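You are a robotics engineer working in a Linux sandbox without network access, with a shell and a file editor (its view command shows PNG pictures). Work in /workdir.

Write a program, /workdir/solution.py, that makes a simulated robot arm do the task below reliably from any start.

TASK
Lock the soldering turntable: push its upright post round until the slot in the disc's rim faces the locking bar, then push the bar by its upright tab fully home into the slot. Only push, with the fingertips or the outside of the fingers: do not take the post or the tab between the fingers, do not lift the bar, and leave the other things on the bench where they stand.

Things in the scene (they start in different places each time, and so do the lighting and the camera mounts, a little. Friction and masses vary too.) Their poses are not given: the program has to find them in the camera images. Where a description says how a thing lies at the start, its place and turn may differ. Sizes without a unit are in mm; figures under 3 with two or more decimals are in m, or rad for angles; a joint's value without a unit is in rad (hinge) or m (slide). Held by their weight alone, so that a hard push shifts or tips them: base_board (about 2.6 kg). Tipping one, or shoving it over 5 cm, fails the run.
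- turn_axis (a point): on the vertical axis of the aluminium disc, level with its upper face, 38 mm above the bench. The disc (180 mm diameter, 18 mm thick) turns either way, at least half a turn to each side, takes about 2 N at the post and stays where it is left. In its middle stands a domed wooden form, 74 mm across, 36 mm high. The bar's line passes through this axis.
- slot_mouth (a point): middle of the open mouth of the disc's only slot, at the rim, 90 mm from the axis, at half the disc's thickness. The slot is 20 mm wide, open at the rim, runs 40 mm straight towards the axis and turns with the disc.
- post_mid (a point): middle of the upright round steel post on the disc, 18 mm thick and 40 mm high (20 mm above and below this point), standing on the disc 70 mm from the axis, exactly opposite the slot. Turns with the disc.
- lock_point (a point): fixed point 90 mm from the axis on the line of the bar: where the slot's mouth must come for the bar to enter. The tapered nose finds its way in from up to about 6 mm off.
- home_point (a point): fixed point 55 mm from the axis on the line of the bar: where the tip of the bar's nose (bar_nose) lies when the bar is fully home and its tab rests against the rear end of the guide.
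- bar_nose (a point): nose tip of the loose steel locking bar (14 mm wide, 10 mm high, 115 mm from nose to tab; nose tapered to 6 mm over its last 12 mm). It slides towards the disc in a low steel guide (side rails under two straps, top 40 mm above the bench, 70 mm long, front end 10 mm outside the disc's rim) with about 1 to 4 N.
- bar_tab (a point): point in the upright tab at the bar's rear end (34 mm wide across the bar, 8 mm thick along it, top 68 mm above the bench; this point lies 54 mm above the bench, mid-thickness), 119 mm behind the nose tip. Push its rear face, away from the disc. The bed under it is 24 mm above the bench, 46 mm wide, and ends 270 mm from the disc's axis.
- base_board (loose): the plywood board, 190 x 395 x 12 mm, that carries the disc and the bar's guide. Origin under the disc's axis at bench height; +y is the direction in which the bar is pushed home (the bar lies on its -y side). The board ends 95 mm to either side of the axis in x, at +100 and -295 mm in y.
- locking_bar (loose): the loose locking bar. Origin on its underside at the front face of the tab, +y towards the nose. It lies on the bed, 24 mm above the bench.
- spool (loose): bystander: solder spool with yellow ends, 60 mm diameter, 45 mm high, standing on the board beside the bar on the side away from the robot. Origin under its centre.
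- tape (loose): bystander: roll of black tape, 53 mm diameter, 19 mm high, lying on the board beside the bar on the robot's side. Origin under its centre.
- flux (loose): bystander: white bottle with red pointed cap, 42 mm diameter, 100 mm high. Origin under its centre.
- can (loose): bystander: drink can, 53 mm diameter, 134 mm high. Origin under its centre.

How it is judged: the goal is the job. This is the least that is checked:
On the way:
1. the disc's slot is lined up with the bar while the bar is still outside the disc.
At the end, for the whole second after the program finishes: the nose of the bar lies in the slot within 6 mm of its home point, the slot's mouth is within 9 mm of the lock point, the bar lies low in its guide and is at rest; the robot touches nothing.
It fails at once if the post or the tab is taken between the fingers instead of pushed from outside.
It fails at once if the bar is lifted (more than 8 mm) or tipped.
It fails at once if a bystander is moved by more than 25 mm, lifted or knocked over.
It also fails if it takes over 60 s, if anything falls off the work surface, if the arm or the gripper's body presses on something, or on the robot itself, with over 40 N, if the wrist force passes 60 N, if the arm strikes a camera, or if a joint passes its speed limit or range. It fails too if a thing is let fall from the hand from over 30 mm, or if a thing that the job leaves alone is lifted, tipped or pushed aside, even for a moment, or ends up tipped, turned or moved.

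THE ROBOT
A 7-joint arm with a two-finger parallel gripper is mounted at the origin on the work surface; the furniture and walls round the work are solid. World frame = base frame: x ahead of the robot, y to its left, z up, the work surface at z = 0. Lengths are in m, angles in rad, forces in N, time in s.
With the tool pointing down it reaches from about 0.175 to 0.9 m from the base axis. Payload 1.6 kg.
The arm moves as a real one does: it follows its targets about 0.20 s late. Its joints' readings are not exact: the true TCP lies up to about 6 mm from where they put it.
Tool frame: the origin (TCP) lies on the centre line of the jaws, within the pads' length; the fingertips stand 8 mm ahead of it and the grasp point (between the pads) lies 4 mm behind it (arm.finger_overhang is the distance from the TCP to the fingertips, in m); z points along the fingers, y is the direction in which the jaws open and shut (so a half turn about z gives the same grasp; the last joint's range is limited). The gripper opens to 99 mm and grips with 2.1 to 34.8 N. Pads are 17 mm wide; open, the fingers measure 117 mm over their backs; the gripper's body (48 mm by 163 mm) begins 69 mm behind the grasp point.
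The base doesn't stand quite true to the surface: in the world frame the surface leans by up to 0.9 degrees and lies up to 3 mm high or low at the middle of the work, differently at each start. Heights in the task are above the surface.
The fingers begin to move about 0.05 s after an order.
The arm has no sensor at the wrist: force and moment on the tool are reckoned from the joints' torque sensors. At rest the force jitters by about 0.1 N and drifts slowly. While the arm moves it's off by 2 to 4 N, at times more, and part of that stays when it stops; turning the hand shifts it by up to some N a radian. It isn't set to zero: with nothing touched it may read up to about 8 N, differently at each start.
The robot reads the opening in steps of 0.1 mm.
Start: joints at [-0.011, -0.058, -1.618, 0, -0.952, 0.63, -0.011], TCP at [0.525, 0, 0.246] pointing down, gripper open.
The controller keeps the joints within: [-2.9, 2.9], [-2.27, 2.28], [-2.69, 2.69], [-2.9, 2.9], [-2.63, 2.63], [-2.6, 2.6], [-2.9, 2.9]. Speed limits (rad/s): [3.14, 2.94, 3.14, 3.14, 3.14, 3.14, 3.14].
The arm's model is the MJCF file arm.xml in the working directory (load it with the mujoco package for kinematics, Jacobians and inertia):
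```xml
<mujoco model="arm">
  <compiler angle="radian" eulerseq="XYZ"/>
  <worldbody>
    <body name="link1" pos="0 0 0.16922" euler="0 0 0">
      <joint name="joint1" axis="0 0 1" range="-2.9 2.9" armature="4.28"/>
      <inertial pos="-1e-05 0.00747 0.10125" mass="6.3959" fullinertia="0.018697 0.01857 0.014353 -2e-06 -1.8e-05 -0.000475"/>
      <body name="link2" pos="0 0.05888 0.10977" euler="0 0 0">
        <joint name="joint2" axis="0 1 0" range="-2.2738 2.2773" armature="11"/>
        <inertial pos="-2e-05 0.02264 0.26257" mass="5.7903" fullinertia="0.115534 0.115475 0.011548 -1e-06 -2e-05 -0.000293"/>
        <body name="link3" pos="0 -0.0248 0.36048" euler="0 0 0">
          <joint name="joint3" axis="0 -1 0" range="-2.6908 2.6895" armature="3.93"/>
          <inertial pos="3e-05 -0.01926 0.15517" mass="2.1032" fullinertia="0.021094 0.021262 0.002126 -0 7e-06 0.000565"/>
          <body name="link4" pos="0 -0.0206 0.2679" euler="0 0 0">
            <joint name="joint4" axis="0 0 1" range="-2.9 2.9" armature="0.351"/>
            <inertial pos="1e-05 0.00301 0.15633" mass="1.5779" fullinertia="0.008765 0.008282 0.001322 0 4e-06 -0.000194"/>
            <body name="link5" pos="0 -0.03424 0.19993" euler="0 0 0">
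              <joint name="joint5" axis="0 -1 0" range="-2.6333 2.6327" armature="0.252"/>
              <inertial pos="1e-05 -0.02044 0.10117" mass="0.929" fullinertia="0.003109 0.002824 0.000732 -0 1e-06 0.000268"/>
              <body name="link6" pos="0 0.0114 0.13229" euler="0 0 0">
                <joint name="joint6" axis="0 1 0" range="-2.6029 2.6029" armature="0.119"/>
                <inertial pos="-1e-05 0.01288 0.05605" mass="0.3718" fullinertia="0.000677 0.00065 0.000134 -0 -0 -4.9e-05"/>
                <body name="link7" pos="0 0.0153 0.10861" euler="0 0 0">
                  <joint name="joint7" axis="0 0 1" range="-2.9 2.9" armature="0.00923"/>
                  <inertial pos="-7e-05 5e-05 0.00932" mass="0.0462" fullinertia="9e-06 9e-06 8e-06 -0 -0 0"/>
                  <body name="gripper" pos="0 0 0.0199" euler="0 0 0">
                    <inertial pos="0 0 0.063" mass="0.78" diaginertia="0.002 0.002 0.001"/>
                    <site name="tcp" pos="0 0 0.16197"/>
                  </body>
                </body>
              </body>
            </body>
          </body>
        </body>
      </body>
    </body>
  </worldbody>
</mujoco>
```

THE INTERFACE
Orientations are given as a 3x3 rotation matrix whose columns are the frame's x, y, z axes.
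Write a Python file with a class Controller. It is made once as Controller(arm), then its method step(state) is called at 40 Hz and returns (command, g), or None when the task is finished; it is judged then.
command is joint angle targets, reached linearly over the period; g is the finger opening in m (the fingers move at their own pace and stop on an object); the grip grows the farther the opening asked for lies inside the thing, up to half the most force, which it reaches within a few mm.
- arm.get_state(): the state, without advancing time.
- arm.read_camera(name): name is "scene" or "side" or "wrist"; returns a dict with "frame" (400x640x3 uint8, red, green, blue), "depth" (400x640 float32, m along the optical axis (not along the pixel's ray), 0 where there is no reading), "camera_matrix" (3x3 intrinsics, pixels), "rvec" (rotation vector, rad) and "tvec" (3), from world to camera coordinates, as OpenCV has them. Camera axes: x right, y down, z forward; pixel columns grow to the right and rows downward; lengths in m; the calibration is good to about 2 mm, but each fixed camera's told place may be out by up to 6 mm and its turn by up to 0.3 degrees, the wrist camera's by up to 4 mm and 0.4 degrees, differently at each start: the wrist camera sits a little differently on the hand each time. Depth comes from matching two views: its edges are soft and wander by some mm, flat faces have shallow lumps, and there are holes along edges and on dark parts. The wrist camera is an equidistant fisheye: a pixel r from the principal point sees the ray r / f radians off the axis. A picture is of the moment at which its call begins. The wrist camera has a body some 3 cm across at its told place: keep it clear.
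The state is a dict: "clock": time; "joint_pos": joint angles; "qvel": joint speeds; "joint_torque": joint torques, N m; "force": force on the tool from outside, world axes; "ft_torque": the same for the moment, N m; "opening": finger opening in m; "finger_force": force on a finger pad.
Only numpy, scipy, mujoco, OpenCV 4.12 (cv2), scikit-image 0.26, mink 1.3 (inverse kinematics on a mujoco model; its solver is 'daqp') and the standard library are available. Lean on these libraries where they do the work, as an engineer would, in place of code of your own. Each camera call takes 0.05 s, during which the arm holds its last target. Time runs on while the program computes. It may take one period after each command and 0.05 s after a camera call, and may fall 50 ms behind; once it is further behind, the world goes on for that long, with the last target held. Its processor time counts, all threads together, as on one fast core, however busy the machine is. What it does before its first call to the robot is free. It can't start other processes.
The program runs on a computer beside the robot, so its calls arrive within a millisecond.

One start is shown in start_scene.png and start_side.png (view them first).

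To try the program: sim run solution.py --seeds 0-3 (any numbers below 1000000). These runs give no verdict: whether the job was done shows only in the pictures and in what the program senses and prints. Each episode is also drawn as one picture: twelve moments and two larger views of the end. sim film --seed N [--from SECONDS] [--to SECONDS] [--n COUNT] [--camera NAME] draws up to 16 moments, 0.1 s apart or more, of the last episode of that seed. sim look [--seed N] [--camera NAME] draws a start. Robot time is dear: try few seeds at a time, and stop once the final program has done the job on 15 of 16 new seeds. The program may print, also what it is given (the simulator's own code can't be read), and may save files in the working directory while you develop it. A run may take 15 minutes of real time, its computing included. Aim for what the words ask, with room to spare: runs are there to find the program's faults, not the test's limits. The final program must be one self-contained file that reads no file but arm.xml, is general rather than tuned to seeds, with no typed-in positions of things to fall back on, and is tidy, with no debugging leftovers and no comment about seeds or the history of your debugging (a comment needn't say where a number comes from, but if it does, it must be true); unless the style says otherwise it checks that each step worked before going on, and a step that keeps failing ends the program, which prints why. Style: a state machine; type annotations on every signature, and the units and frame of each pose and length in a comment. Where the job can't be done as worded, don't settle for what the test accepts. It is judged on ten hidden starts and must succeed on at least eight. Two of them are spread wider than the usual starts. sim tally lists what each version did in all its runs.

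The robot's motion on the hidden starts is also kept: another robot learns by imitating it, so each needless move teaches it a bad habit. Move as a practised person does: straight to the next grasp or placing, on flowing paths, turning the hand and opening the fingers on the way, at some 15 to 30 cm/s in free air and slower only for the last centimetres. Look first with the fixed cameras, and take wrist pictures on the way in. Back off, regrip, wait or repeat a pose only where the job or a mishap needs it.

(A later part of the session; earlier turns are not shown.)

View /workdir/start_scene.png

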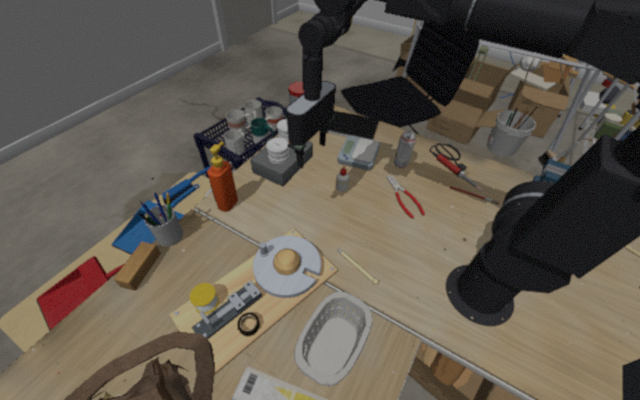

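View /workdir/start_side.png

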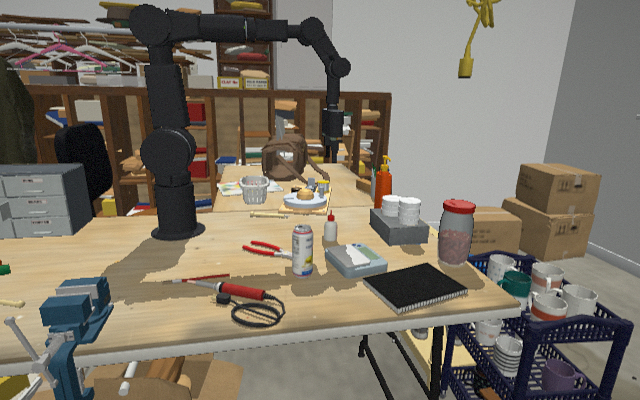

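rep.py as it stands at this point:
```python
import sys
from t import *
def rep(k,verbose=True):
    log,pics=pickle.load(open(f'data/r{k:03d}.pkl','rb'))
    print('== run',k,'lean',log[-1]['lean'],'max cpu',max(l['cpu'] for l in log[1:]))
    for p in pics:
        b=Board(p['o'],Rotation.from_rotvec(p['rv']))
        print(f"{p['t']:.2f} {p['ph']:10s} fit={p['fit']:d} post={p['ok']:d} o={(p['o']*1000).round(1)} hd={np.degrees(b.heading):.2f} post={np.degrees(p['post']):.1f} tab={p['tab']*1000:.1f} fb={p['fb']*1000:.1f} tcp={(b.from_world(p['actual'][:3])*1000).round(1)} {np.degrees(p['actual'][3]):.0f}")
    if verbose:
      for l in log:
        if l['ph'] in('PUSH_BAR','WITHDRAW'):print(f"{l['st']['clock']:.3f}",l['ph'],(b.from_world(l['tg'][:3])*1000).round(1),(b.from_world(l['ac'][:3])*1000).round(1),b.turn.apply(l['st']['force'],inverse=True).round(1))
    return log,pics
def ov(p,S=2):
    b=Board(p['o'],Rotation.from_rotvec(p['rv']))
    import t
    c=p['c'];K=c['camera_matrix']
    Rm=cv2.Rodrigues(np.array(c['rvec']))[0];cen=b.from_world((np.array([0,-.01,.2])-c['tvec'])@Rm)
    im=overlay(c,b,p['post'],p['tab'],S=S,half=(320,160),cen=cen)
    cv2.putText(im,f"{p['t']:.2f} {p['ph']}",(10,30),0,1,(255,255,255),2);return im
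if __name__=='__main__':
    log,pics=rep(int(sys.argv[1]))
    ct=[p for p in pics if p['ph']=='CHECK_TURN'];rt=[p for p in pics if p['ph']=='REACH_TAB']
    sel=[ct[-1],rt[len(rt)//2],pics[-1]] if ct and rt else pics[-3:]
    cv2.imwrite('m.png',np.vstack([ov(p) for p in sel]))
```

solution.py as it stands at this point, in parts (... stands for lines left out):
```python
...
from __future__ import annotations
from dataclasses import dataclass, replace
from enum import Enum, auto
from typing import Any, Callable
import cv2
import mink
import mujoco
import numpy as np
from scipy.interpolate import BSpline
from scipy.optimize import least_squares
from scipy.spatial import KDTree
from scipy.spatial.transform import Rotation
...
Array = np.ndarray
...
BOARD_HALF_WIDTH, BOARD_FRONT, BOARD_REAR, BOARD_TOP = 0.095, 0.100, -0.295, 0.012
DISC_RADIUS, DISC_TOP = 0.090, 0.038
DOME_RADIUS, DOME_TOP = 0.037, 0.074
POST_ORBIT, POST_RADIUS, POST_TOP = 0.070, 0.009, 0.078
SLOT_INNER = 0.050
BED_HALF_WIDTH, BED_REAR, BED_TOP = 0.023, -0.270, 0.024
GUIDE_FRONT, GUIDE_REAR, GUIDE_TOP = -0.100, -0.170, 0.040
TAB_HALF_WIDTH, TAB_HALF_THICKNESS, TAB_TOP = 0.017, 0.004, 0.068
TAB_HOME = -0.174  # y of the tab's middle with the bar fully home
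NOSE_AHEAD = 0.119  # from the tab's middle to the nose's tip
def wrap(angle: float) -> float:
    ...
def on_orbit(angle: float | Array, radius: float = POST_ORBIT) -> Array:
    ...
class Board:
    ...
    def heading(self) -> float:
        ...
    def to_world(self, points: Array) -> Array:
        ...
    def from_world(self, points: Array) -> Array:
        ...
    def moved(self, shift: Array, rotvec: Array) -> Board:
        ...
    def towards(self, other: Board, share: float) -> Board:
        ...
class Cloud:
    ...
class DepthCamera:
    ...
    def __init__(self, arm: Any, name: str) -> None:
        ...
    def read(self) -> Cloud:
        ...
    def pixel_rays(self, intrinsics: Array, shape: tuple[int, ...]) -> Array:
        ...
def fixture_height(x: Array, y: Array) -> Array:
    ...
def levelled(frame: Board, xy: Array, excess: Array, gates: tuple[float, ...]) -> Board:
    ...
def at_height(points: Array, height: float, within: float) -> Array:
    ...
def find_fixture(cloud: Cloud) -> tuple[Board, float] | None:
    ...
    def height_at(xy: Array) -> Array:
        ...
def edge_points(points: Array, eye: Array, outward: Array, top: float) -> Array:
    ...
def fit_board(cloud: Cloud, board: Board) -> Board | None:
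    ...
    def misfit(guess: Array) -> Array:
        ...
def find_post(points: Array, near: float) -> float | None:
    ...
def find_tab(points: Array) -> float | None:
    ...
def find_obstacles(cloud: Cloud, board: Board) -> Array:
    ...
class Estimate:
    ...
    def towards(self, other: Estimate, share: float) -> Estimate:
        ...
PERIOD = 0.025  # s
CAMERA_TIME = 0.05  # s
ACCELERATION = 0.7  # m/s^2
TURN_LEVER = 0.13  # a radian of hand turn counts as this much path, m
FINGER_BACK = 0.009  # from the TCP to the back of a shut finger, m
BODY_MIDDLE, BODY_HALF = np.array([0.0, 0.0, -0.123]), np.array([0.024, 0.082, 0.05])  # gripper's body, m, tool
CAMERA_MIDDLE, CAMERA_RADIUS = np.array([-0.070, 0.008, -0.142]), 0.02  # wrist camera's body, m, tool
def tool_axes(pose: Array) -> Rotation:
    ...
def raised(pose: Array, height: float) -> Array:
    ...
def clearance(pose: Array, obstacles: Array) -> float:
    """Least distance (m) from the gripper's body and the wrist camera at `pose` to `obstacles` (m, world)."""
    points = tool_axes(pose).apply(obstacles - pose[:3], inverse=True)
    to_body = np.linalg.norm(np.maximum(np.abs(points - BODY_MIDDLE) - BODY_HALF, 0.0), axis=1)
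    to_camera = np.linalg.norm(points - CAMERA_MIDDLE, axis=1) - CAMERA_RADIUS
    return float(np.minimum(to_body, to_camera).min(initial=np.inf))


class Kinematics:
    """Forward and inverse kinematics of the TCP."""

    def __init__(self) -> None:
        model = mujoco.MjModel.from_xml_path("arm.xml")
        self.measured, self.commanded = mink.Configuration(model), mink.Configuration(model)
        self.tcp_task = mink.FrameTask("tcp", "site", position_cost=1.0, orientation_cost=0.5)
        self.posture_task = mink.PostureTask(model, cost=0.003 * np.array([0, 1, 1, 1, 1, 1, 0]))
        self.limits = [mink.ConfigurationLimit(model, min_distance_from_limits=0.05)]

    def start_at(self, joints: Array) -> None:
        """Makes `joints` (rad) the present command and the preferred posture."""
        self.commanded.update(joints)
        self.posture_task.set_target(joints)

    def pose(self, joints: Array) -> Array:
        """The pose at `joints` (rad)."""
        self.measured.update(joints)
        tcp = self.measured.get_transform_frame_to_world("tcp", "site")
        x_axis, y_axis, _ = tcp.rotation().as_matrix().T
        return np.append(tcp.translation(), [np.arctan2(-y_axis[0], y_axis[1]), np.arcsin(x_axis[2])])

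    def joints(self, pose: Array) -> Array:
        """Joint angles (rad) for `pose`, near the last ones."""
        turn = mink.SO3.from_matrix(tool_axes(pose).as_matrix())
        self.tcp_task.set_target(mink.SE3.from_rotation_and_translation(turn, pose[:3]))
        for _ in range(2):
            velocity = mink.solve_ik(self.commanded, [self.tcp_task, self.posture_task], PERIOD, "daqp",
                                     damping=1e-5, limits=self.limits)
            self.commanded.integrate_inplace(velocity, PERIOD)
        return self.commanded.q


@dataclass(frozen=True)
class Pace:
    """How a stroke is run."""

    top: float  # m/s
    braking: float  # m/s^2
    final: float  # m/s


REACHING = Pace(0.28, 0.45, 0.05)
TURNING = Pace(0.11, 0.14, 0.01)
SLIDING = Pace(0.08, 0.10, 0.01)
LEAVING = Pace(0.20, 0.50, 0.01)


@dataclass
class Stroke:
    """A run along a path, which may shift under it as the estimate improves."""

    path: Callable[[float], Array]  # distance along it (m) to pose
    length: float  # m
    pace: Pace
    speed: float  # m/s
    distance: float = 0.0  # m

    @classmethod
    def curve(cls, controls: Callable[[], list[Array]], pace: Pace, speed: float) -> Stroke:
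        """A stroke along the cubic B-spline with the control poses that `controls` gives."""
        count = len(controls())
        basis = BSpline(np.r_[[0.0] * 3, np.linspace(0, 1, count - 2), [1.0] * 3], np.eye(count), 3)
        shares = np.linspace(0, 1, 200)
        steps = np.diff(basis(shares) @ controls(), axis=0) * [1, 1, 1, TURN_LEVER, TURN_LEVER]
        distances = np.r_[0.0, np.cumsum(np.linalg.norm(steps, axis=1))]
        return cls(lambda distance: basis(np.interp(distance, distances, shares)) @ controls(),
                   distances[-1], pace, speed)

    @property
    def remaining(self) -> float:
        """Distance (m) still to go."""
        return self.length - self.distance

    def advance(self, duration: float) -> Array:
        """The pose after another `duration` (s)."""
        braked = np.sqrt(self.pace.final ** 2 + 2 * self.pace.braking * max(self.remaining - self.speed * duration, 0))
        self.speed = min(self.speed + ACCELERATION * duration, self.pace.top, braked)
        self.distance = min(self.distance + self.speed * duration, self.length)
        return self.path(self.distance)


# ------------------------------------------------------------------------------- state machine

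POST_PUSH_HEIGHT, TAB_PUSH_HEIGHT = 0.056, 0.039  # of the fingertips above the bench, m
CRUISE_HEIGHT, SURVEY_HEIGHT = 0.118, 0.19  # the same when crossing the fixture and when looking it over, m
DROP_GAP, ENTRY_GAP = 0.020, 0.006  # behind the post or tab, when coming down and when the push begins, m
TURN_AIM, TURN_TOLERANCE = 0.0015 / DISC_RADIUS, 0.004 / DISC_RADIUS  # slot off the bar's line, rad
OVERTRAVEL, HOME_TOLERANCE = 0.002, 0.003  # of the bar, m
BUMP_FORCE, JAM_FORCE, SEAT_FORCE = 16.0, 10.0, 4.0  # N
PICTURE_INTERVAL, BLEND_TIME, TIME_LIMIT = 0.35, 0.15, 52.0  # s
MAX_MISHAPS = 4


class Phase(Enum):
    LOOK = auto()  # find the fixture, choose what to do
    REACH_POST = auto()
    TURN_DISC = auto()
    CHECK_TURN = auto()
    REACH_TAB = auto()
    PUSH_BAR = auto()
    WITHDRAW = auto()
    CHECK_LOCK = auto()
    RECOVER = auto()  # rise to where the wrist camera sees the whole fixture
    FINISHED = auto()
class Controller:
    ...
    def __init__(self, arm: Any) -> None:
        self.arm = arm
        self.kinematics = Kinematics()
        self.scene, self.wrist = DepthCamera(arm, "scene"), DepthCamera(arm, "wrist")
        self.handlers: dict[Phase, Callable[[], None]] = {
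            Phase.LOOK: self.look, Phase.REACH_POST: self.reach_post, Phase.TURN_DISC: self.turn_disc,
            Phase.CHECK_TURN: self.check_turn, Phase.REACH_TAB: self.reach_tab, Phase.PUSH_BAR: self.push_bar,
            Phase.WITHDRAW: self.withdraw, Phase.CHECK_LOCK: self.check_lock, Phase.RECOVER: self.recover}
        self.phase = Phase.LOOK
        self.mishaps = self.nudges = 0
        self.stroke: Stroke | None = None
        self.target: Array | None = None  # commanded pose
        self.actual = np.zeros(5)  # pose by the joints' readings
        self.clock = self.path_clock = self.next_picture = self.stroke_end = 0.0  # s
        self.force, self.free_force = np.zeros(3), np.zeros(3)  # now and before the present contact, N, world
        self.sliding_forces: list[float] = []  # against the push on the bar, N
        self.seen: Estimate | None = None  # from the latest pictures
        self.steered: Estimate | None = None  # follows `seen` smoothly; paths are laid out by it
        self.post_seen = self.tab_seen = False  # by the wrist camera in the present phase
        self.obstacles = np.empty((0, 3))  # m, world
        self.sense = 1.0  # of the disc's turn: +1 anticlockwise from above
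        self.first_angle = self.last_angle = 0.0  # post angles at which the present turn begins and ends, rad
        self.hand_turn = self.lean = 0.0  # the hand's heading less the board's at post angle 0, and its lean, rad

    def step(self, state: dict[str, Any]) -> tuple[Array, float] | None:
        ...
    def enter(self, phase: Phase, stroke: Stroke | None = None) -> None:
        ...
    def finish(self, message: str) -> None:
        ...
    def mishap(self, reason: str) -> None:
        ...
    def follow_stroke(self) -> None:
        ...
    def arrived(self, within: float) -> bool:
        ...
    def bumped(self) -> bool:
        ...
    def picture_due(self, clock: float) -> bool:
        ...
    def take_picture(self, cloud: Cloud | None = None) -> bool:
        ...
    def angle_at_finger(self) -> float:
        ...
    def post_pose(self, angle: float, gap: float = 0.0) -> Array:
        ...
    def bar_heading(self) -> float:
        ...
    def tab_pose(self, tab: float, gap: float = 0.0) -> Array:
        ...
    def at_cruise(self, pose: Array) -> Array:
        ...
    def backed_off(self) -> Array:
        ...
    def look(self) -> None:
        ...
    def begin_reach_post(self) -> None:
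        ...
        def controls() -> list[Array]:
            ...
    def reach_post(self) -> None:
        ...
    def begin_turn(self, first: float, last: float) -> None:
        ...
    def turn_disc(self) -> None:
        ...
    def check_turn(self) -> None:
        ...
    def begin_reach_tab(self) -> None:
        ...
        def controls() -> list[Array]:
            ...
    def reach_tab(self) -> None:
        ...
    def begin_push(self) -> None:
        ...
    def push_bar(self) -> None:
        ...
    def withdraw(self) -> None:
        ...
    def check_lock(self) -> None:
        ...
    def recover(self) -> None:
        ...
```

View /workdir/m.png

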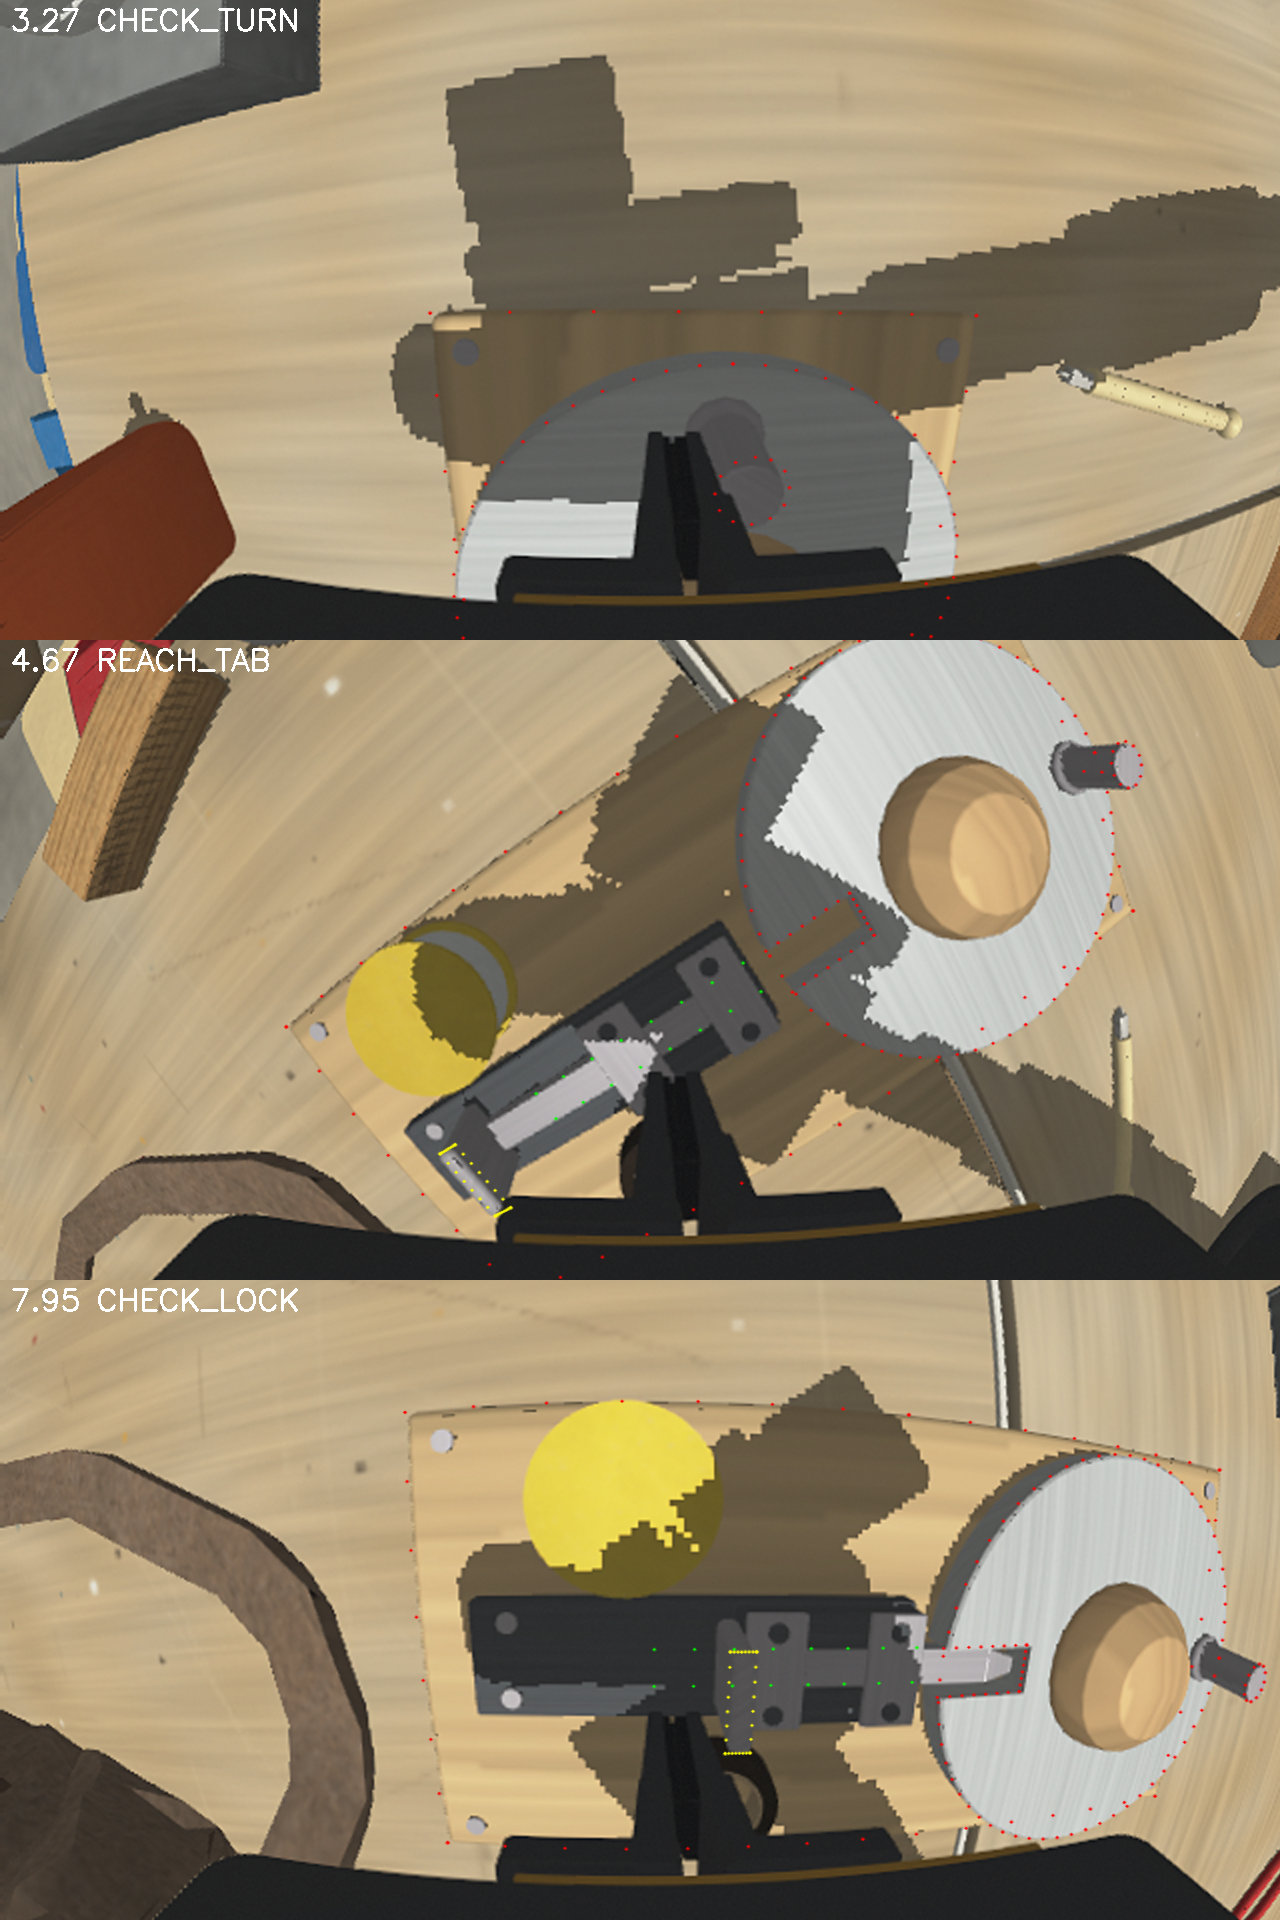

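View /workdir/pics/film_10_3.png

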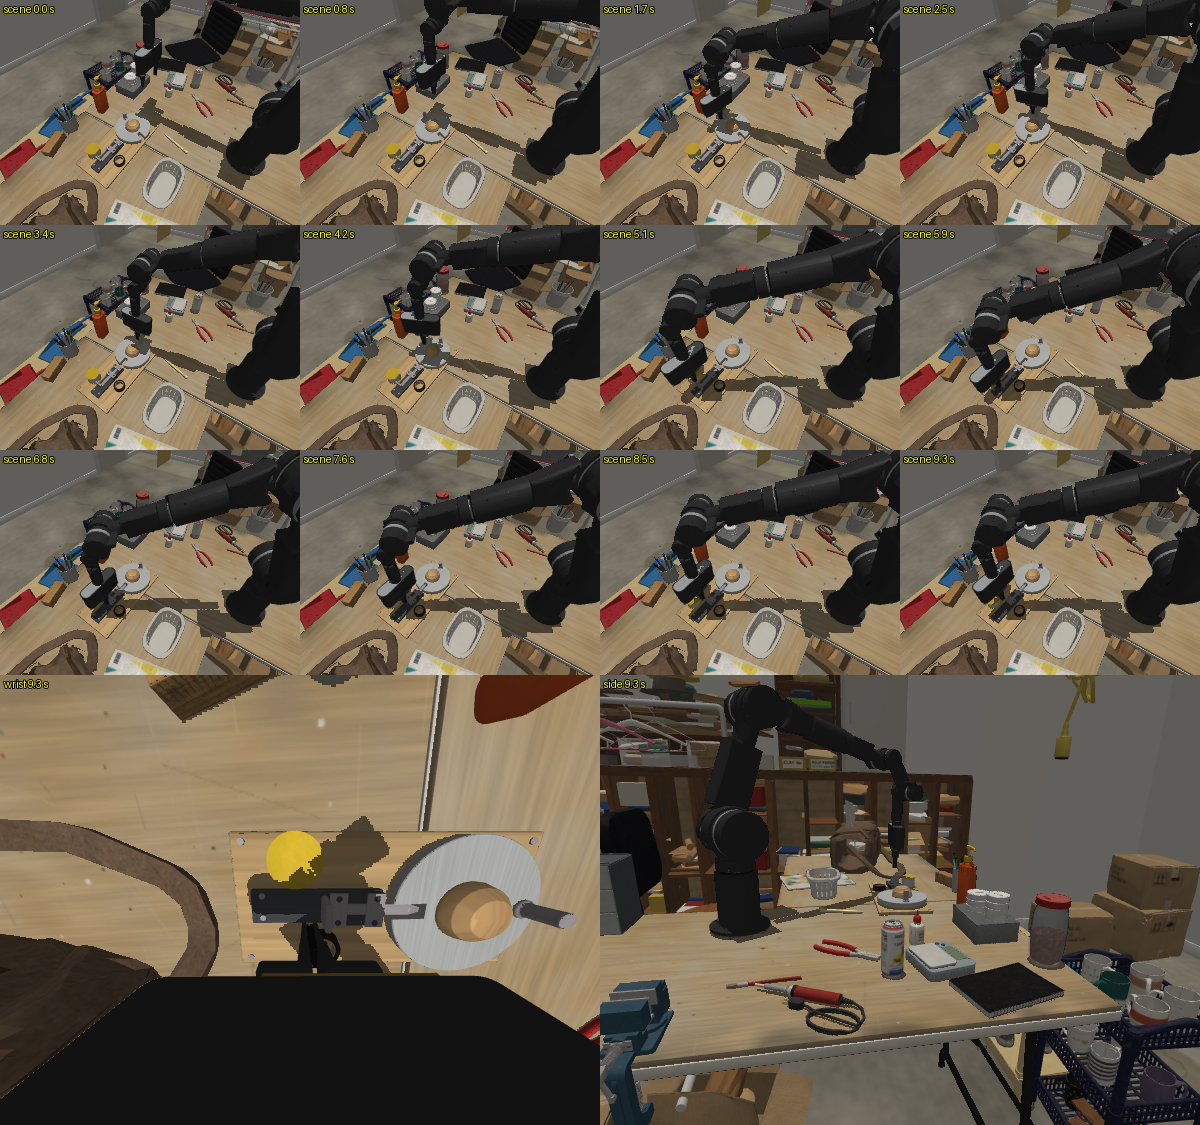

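```bash
cd /workdir; for s in 0 2 7; do sim run dev.py --seeds $s-$s; done; python - <<'E'
from rep import *
ims=[]
for k in (1,2,3):
    log,pics=rep(k,False)
    ct=[p for p in pics if p['ph']=='CHECK_TURN']
    ims.append(np.hstack([ov(ct[-1]),ov(pics[-1])]))
cv2.imwrite('m.png',np.vstack(ims))
E
```

View /workdir/m.png

```text
seed 0: ran (12.77 s)
  peaks (forces smoothed over 0.04 s; joint_speed as a share of its limit): {'wrist_N': 4.92, 'joint_speed': 0.62}
  printed:
    TURN_DISC: the hand met something.
    Locked: the tab is seen 0.7 mm from home.
    log 1
seed 0 drawn, picture: /workdir/pics/film_11_0.png
1 run
seed 2: ran (10.25 s)
  peaks (forces smoothed over 0.04 s; joint_speed as a share of its limit): {'wrist_N': 4.22, 'joint_speed': 0.65}
  printed:
    Locked: the tab is seen 1.0 mm from home.
    log 2
seed 2 drawn, picture: /workdir/pics/film_12_2.png
1 run
seed 7: ran (9.82 s)
  peaks (forces smoothed over 0.04 s; joint_speed as a share of its limit): {'wrist_N': 4.66, 'joint_speed': 0.49}
  printed:
    Locked: the tab is seen 0.1 mm from home.
    log 3
seed 7 drawn, picture: /workdir/pics/film_13_7.png
1 run
== run 1 lean 0.0 max cpu 0.06935925599999992
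0.00 LOOK       fit=1 post=1 o=[491.1 -50.7   5.6] hd=-108.94 post=-97.8 tab=-226.2 fb=9.0 tcp=[-15.4 -61.4 239.6] -0
0.35 REACH_POST fit=1 post=1 o=[491.1 -50.8   5.6] hd=-108.97 post=-97.8 tab=-226.5 fb=9.0 tcp=[-13.9 -60.9 237.1] -1
0.70 REACH_POST fit=1 post=1 o=[491.  -49.8   5.7] hd=-108.94 post=-97.9 tab=-226.9 fb=9.0 tcp=[ 13.7 -54.2 201.9] -19
1.05 REACH_POST fit=1 post=1 o=[491.5 -48.2   6.1] hd=-108.96 post=-97.6 tab=-226.0 fb=9.0 tcp=[ 49.9 -45.1 132.9] -40
1.43 TURN_DISC  fit=1 post=1 o=[491.1 -48.1   6.1] hd=-108.97 post=-97.5 tab=-225.2 fb=9.0 tcp=[ 61.6 -38.   68.2] -37
1.77 TURN_DISC  fit=1 post=1 o=[490.9 -49.3   6.1] hd=-109.00 post=-90.7 tab=-225.1 fb=9.0 tcp=[ 69.6 -18.9  63.5] -18
2.12 TURN_DISC  fit=1 post=1 o=[490.5 -51.2   6.1] hd=-109.00 post=-60.6 tab=-225.1 fb=9.0 tcp=[69.8 18.3 63.4] 13
2.48 TURN_DISC  fit=1 post=1 o=[491.3 -52.8   5.8] hd=-108.98 post=-31.1 tab=-225.1 fb=9.2 tcp=[52.  50.3 63.3] 43
4.47 LOOK       fit=1 post=1 o=[491.6 -49.8   5.5] hd=-109.02 post=-16.6 tab=-226.6 fb=9.0 tcp=[  0.3 -76.5 191.7] -17
4.83 REACH_POST fit=1 post=1 o=[491.4 -49.8   5.5] hd=-109.05 post=-16.4 tab=-226.2 fb=9.0 tcp=[  1.3 -74.3 189.3] -16
5.17 REACH_POST fit=1 post=1 o=[490.7 -51.2   5.9] hd=-109.09 post=-16.6 tab=-226.5 fb=9.0 tcp=[ 20.3 -29.6 175.5] 4
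5.53 REACH_POST fit=1 post=1 o=[490.6 -52.4   6. ] hd=-109.00 post=-16.9 tab=-226.5 fb=9.0 tcp=[ 45.2  30.1 142.1] 30
5.88 REACH_POST fit=1 post=1 o=[491.  -52.8   5.9] hd=-108.96 post=-17.2 tab=-226.5 fb=9.0 tcp=[51.4 49.9 77.8] 41
6.22 TURN_DISC  fit=1 post=1 o=[491.5 -53.3   5.7] hd=-108.82 post=-17.3 tab=-226.5 fb=9.0 tcp=[39.7 60.2 65. ] 54
6.88 CHECK_TURN fit=1 post=1 o=[492.3 -53.7   5.5] hd=-108.98 post=-1.2 tab=-226.5 fb=9.0 tcp=[19.5 69.7 64.3] 71
7.22 REACH_TAB  fit=1 post=1 o=[492.1 -53.7   5.5] hd=-108.96 post=-1.2 tab=-226.5 fb=9.0 tcp=[22.8 69.6 69.6] 71
7.58 REACH_TAB  fit=1 post=1 o=[492.1 -53.4   5.9] hd=-109.00 post=0.3 tab=-226.5 fb=9.0 tcp=[ 24.   25.8 108.7] 59
7.92 REACH_TAB  fit=1 post=0 o=[492.4 -52.3   6. ] hd=-109.11 post=0.3 tab=-225.8 fb=9.0 tcp=[ 17.8 -53.6 122.2] 37
8.28 REACH_TAB  fit=1 post=0 o=[493.1 -50.7   5.5] hd=-109.04 post=0.3 tab=-226.5 fb=9.0 tcp=[  10.  -135.3  124.1] 14
8.62 REACH_TAB  fit=1 post=1 o=[493.7 -49.2   4.5] hd=-108.95 post=-0.6 tab=-228.1 fb=9.0 tcp=[   1.5 -217.8  115.7] -8
8.97 REACH_TAB  fit=1 post=0 o=[494.5 -48.8   4.1] hd=-108.98 post=-0.6 tab=-229.4 fb=9.0 tcp=[   0.  -255.7   67.2] -18
11.43 CHECK_LOCK fit=1 post=1 o=[493.7 -48.6   4.6] hd=-108.88 post=-0.7 tab=-173.3 fb=9.0 tcp=[  -1.8 -197.8  101.7] -19
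== run 2 lean 0.0 max cpu 0.016292125999999962
0.00 LOOK       fit=1 post=1 o=[538.2  22.8   2.4] hd=-107.11 post=-154.2 tab=-236.7 fb=9.0 tcp=[  4.6  24.8 243.5] 0
0.35 REACH_POST fit=1 post=1 o=[537.8  22.8   2.5] hd=-107.25 post=-154.1 tab=-236.6 fb=9.0 tcp=[  4.2  23.4 242.6] -2
0.70 REACH_POST fit=1 post=1 o=[538.3  24.8   2.5] hd=-107.10 post=-154.1 tab=-236.7 fb=9.0 tcp=[  1.2   2.8 222.3] -25
1.05 REACH_POST fit=1 post=0 o=[539.8  27.4   2.5] hd=-107.16 post=-154.1 tab=-235.4 fb=9.0 tcp=[ -1.8 -31.  185.4] -60
1.40 REACH_POST fit=1 post=1 o=[541.7  29.3   2.2] hd=-107.04 post=-153.7 tab=-235.4 fb=9.0 tcp=[ -5.3 -63.3 132.9] -91
1.75 REACH_POST fit=1 post=1 o=[541.9  29.7   2. ] hd=-107.01 post=-154.0 tab=-235.4 fb=9.0 tcp=[  2.  -69.5  71. ] -92
2.10 TURN_DISC  fit=1 post=1 o=[541.2  29.5   2.1] hd=-107.01 post=-153.5 tab=-235.4 fb=9.0 tcp=[ 16.1 -69.8  63.7] -78
2.45 TURN_DISC  fit=1 post=1 o=[539.5  28.5   2.4] hd=-107.03 post=-125.4 tab=-235.8 fb=9.0 tcp=[ 47.3 -54.1  63.8] -48
2.80 TURN_DISC  fit=1 post=1 o=[538.6  26.6   2.6] hd=-107.12 post=-93.5 tab=-235.4 fb=8.2 tcp=[ 68.6 -21.   63.9] -17
3.15 TURN_DISC  fit=1 post=1 o=[538.6  24.1   2.6] hd=-106.95 post=-62.4 tab=-235.4 fb=8.0 tcp=[69.9 17.4 63.8] 14
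3.50 TURN_DISC  fit=1 post=1 o=[539.5  22.2   2.4] hd=-107.14 post=-32.1 tab=-235.4 fb=8.0 tcp=[51.9 50.2 63.7] 45
3.85 TURN_DISC  fit=1 post=1 o=[540.6  21.4   2.1] hd=-106.95 post=-11.5 tab=-235.4 fb=8.1 tcp=[30.7 65.2 63.8] 65
4.45 CHECK_TURN fit=1 post=1 o=[541.1  21.1   2. ] hd=-107.11 post=-1.0 tab=-235.4 fb=8.1 tcp=[18.3 69.5 64. ] 73
4.80 REACH_TAB  fit=1 post=1 o=[541.1  21.1   2.1] hd=-107.12 post=-0.7 tab=-235.4 fb=8.1 tcp=[20.9 69.5 70. ] 73
5.15 REACH_TAB  fit=1 post=1 o=[541.   21.6   2.4] hd=-107.19 post=0.5 tab=-235.4 fb=8.1 tcp=[ 22.   25.3 109.3] 61
5.50 REACH_TAB  fit=1 post=0 o=[541.   23.4   2.5] hd=-107.10 post=0.5 tab=-234.4 fb=8.1 tcp=[ 15.4 -53.9 122.7] 39
5.85 REACH_TAB  fit=1 post=0 o=[540.7  24.9   2.6] hd=-107.08 post=0.5 tab=-235.9 fb=8.1 tcp=[   7.9 -136.4  124.7] 17
6.20 REACH_TAB  fit=1 post=1 o=[540.7  27.    2.8] hd=-107.10 post=0.7 tab=-237.1 fb=8.1 tcp=[   1.  -219.6  117.1] -5
6.55 REACH_TAB  fit=1 post=0 o=[541.3  28.5   2.7] hd=-107.01 post=0.7 tab=-238.3 fb=8.1 tcp=[  -1.1 -263.    70.4] -16
8.90 CHECK_LOCK fit=1 post=1 o=[541.1  27.9   2.6] hd=-107.04 post=-0.1 tab=-173.0 fb=8.1 tcp=[  -0.7 -197.4  102.2] -17
== run 3 lean -0.0 max cpu 0.018497706999999974
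0.00 LOOK       fit=1 post=1 o=[553.  110.6   6.2] hd=-103.01 post=126.2 tab=-241.6 fb=9.0 tcp=[  1.3 113.2 240.1] 0
0.35 REACH_POST fit=1 post=1 o=[553.3 110.7   6.2] hd=-102.76 post=126.1 tab=-240.9 fb=9.0 tcp=[  1.7 110.2 238.6] 1
0.70 REACH_POST fit=1 post=1 o=[554.1 110.6   6.4] hd=-102.93 post=126.9 tab=-241.3 fb=9.0 tcp=[ -7.   61.  215.1] 12
1.05 REACH_POST fit=1 post=1 o=[555.7 111.    6.7] hd=-102.91 post=127.3 tab=-240.8 fb=9.0 tcp=[-18.5 -14.5 171.5] 29
1.40 REACH_POST fit=1 post=1 o=[556.8 111.5   6.9] hd=-102.79 post=127.9 tab=-240.6 fb=9.0 tcp=[-26.  -63.4 103.6] 39
1.75 TURN_DISC  fit=1 post=1 o=[557.  111.6   6.9] hd=-102.85 post=128.2 tab=-240.6 fb=9.0 tcp=[-34.3 -61.3  65. ] 32
2.10 TURN_DISC  fit=1 post=1 o=[556.9 111.6   7. ] hd=-102.90 post=113.5 tab=-240.5 fb=9.0 tcp=[-56.9 -42.7  63.9] 8
2.45 TURN_DISC  fit=1 post=1 o=[556.5 111.4   7. ] hd=-102.92 post=82.2 tab=-240.5 fb=8.1 tcp=[-71.2  -6.8  63.9] -23
2.80 TURN_DISC  fit=1 post=1 o=[556.3 111.5   6.8] hd=-102.96 post=51.3 tab=-240.5 fb=7.7 tcp=[-64.7  31.2  64.2] -55
3.15 TURN_DISC  fit=1 post=1 o=[556.6 111.5   7.2] hd=-102.72 post=22.1 tab=-240.5 fb=7.3 tcp=[-41.3  58.2  64.3] -83
3.95 CHECK_TURN fit=1 post=1 o=[556.6 111.3   7.6] hd=-102.71 post=0.7 tab=-240.5 fb=7.3 tcp=[-17.3  69.2  64. ] -103
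4.30 REACH_TAB  fit=1 post=1 o=[556.7 111.2   7.5] hd=-103.15 post=1.3 tab=-240.5 fb=7.3 tcp=[-19.   69.3  69.1] -102
4.65 REACH_TAB  fit=1 post=1 o=[557.2 111.7   7. ] hd=-102.90 post=1.5 tab=-240.5 fb=7.3 tcp=[-25.8  24.7 108.7] -91
5.00 REACH_TAB  fit=1 post=1 o=[557.8 112.7   6.3] hd=-102.83 post=2.3 tab=-240.5 fb=7.3 tcp=[-18.7 -54.4 123.6] -70
5.35 REACH_TAB  fit=1 post=1 o=[558.7 113.7   6.2] hd=-102.85 post=1.5 tab=-240.8 fb=7.3 tcp=[ -10.9 -137.6  125.3] -48
5.70 REACH_TAB  fit=1 post=1 o=[559.6 114.    6. ] hd=-102.79 post=1.2 tab=-242.3 fb=7.3 tcp=[  -4.  -222.2  117.7] -26
6.05 REACH_TAB  fit=1 post=0 o=[559.9 113.2   6.4] hd=-102.80 post=1.2 tab=-244.8 fb=7.3 tcp=[   0.6 -270.1   71.5] -14
8.47 CHECK_LOCK fit=1 post=1 o=[558.9 114.    6.7] hd=-102.85 post=1.3 tab=-173.9 fb=7.3 tcp=[  -1.8 -195.   102.3] -13
```

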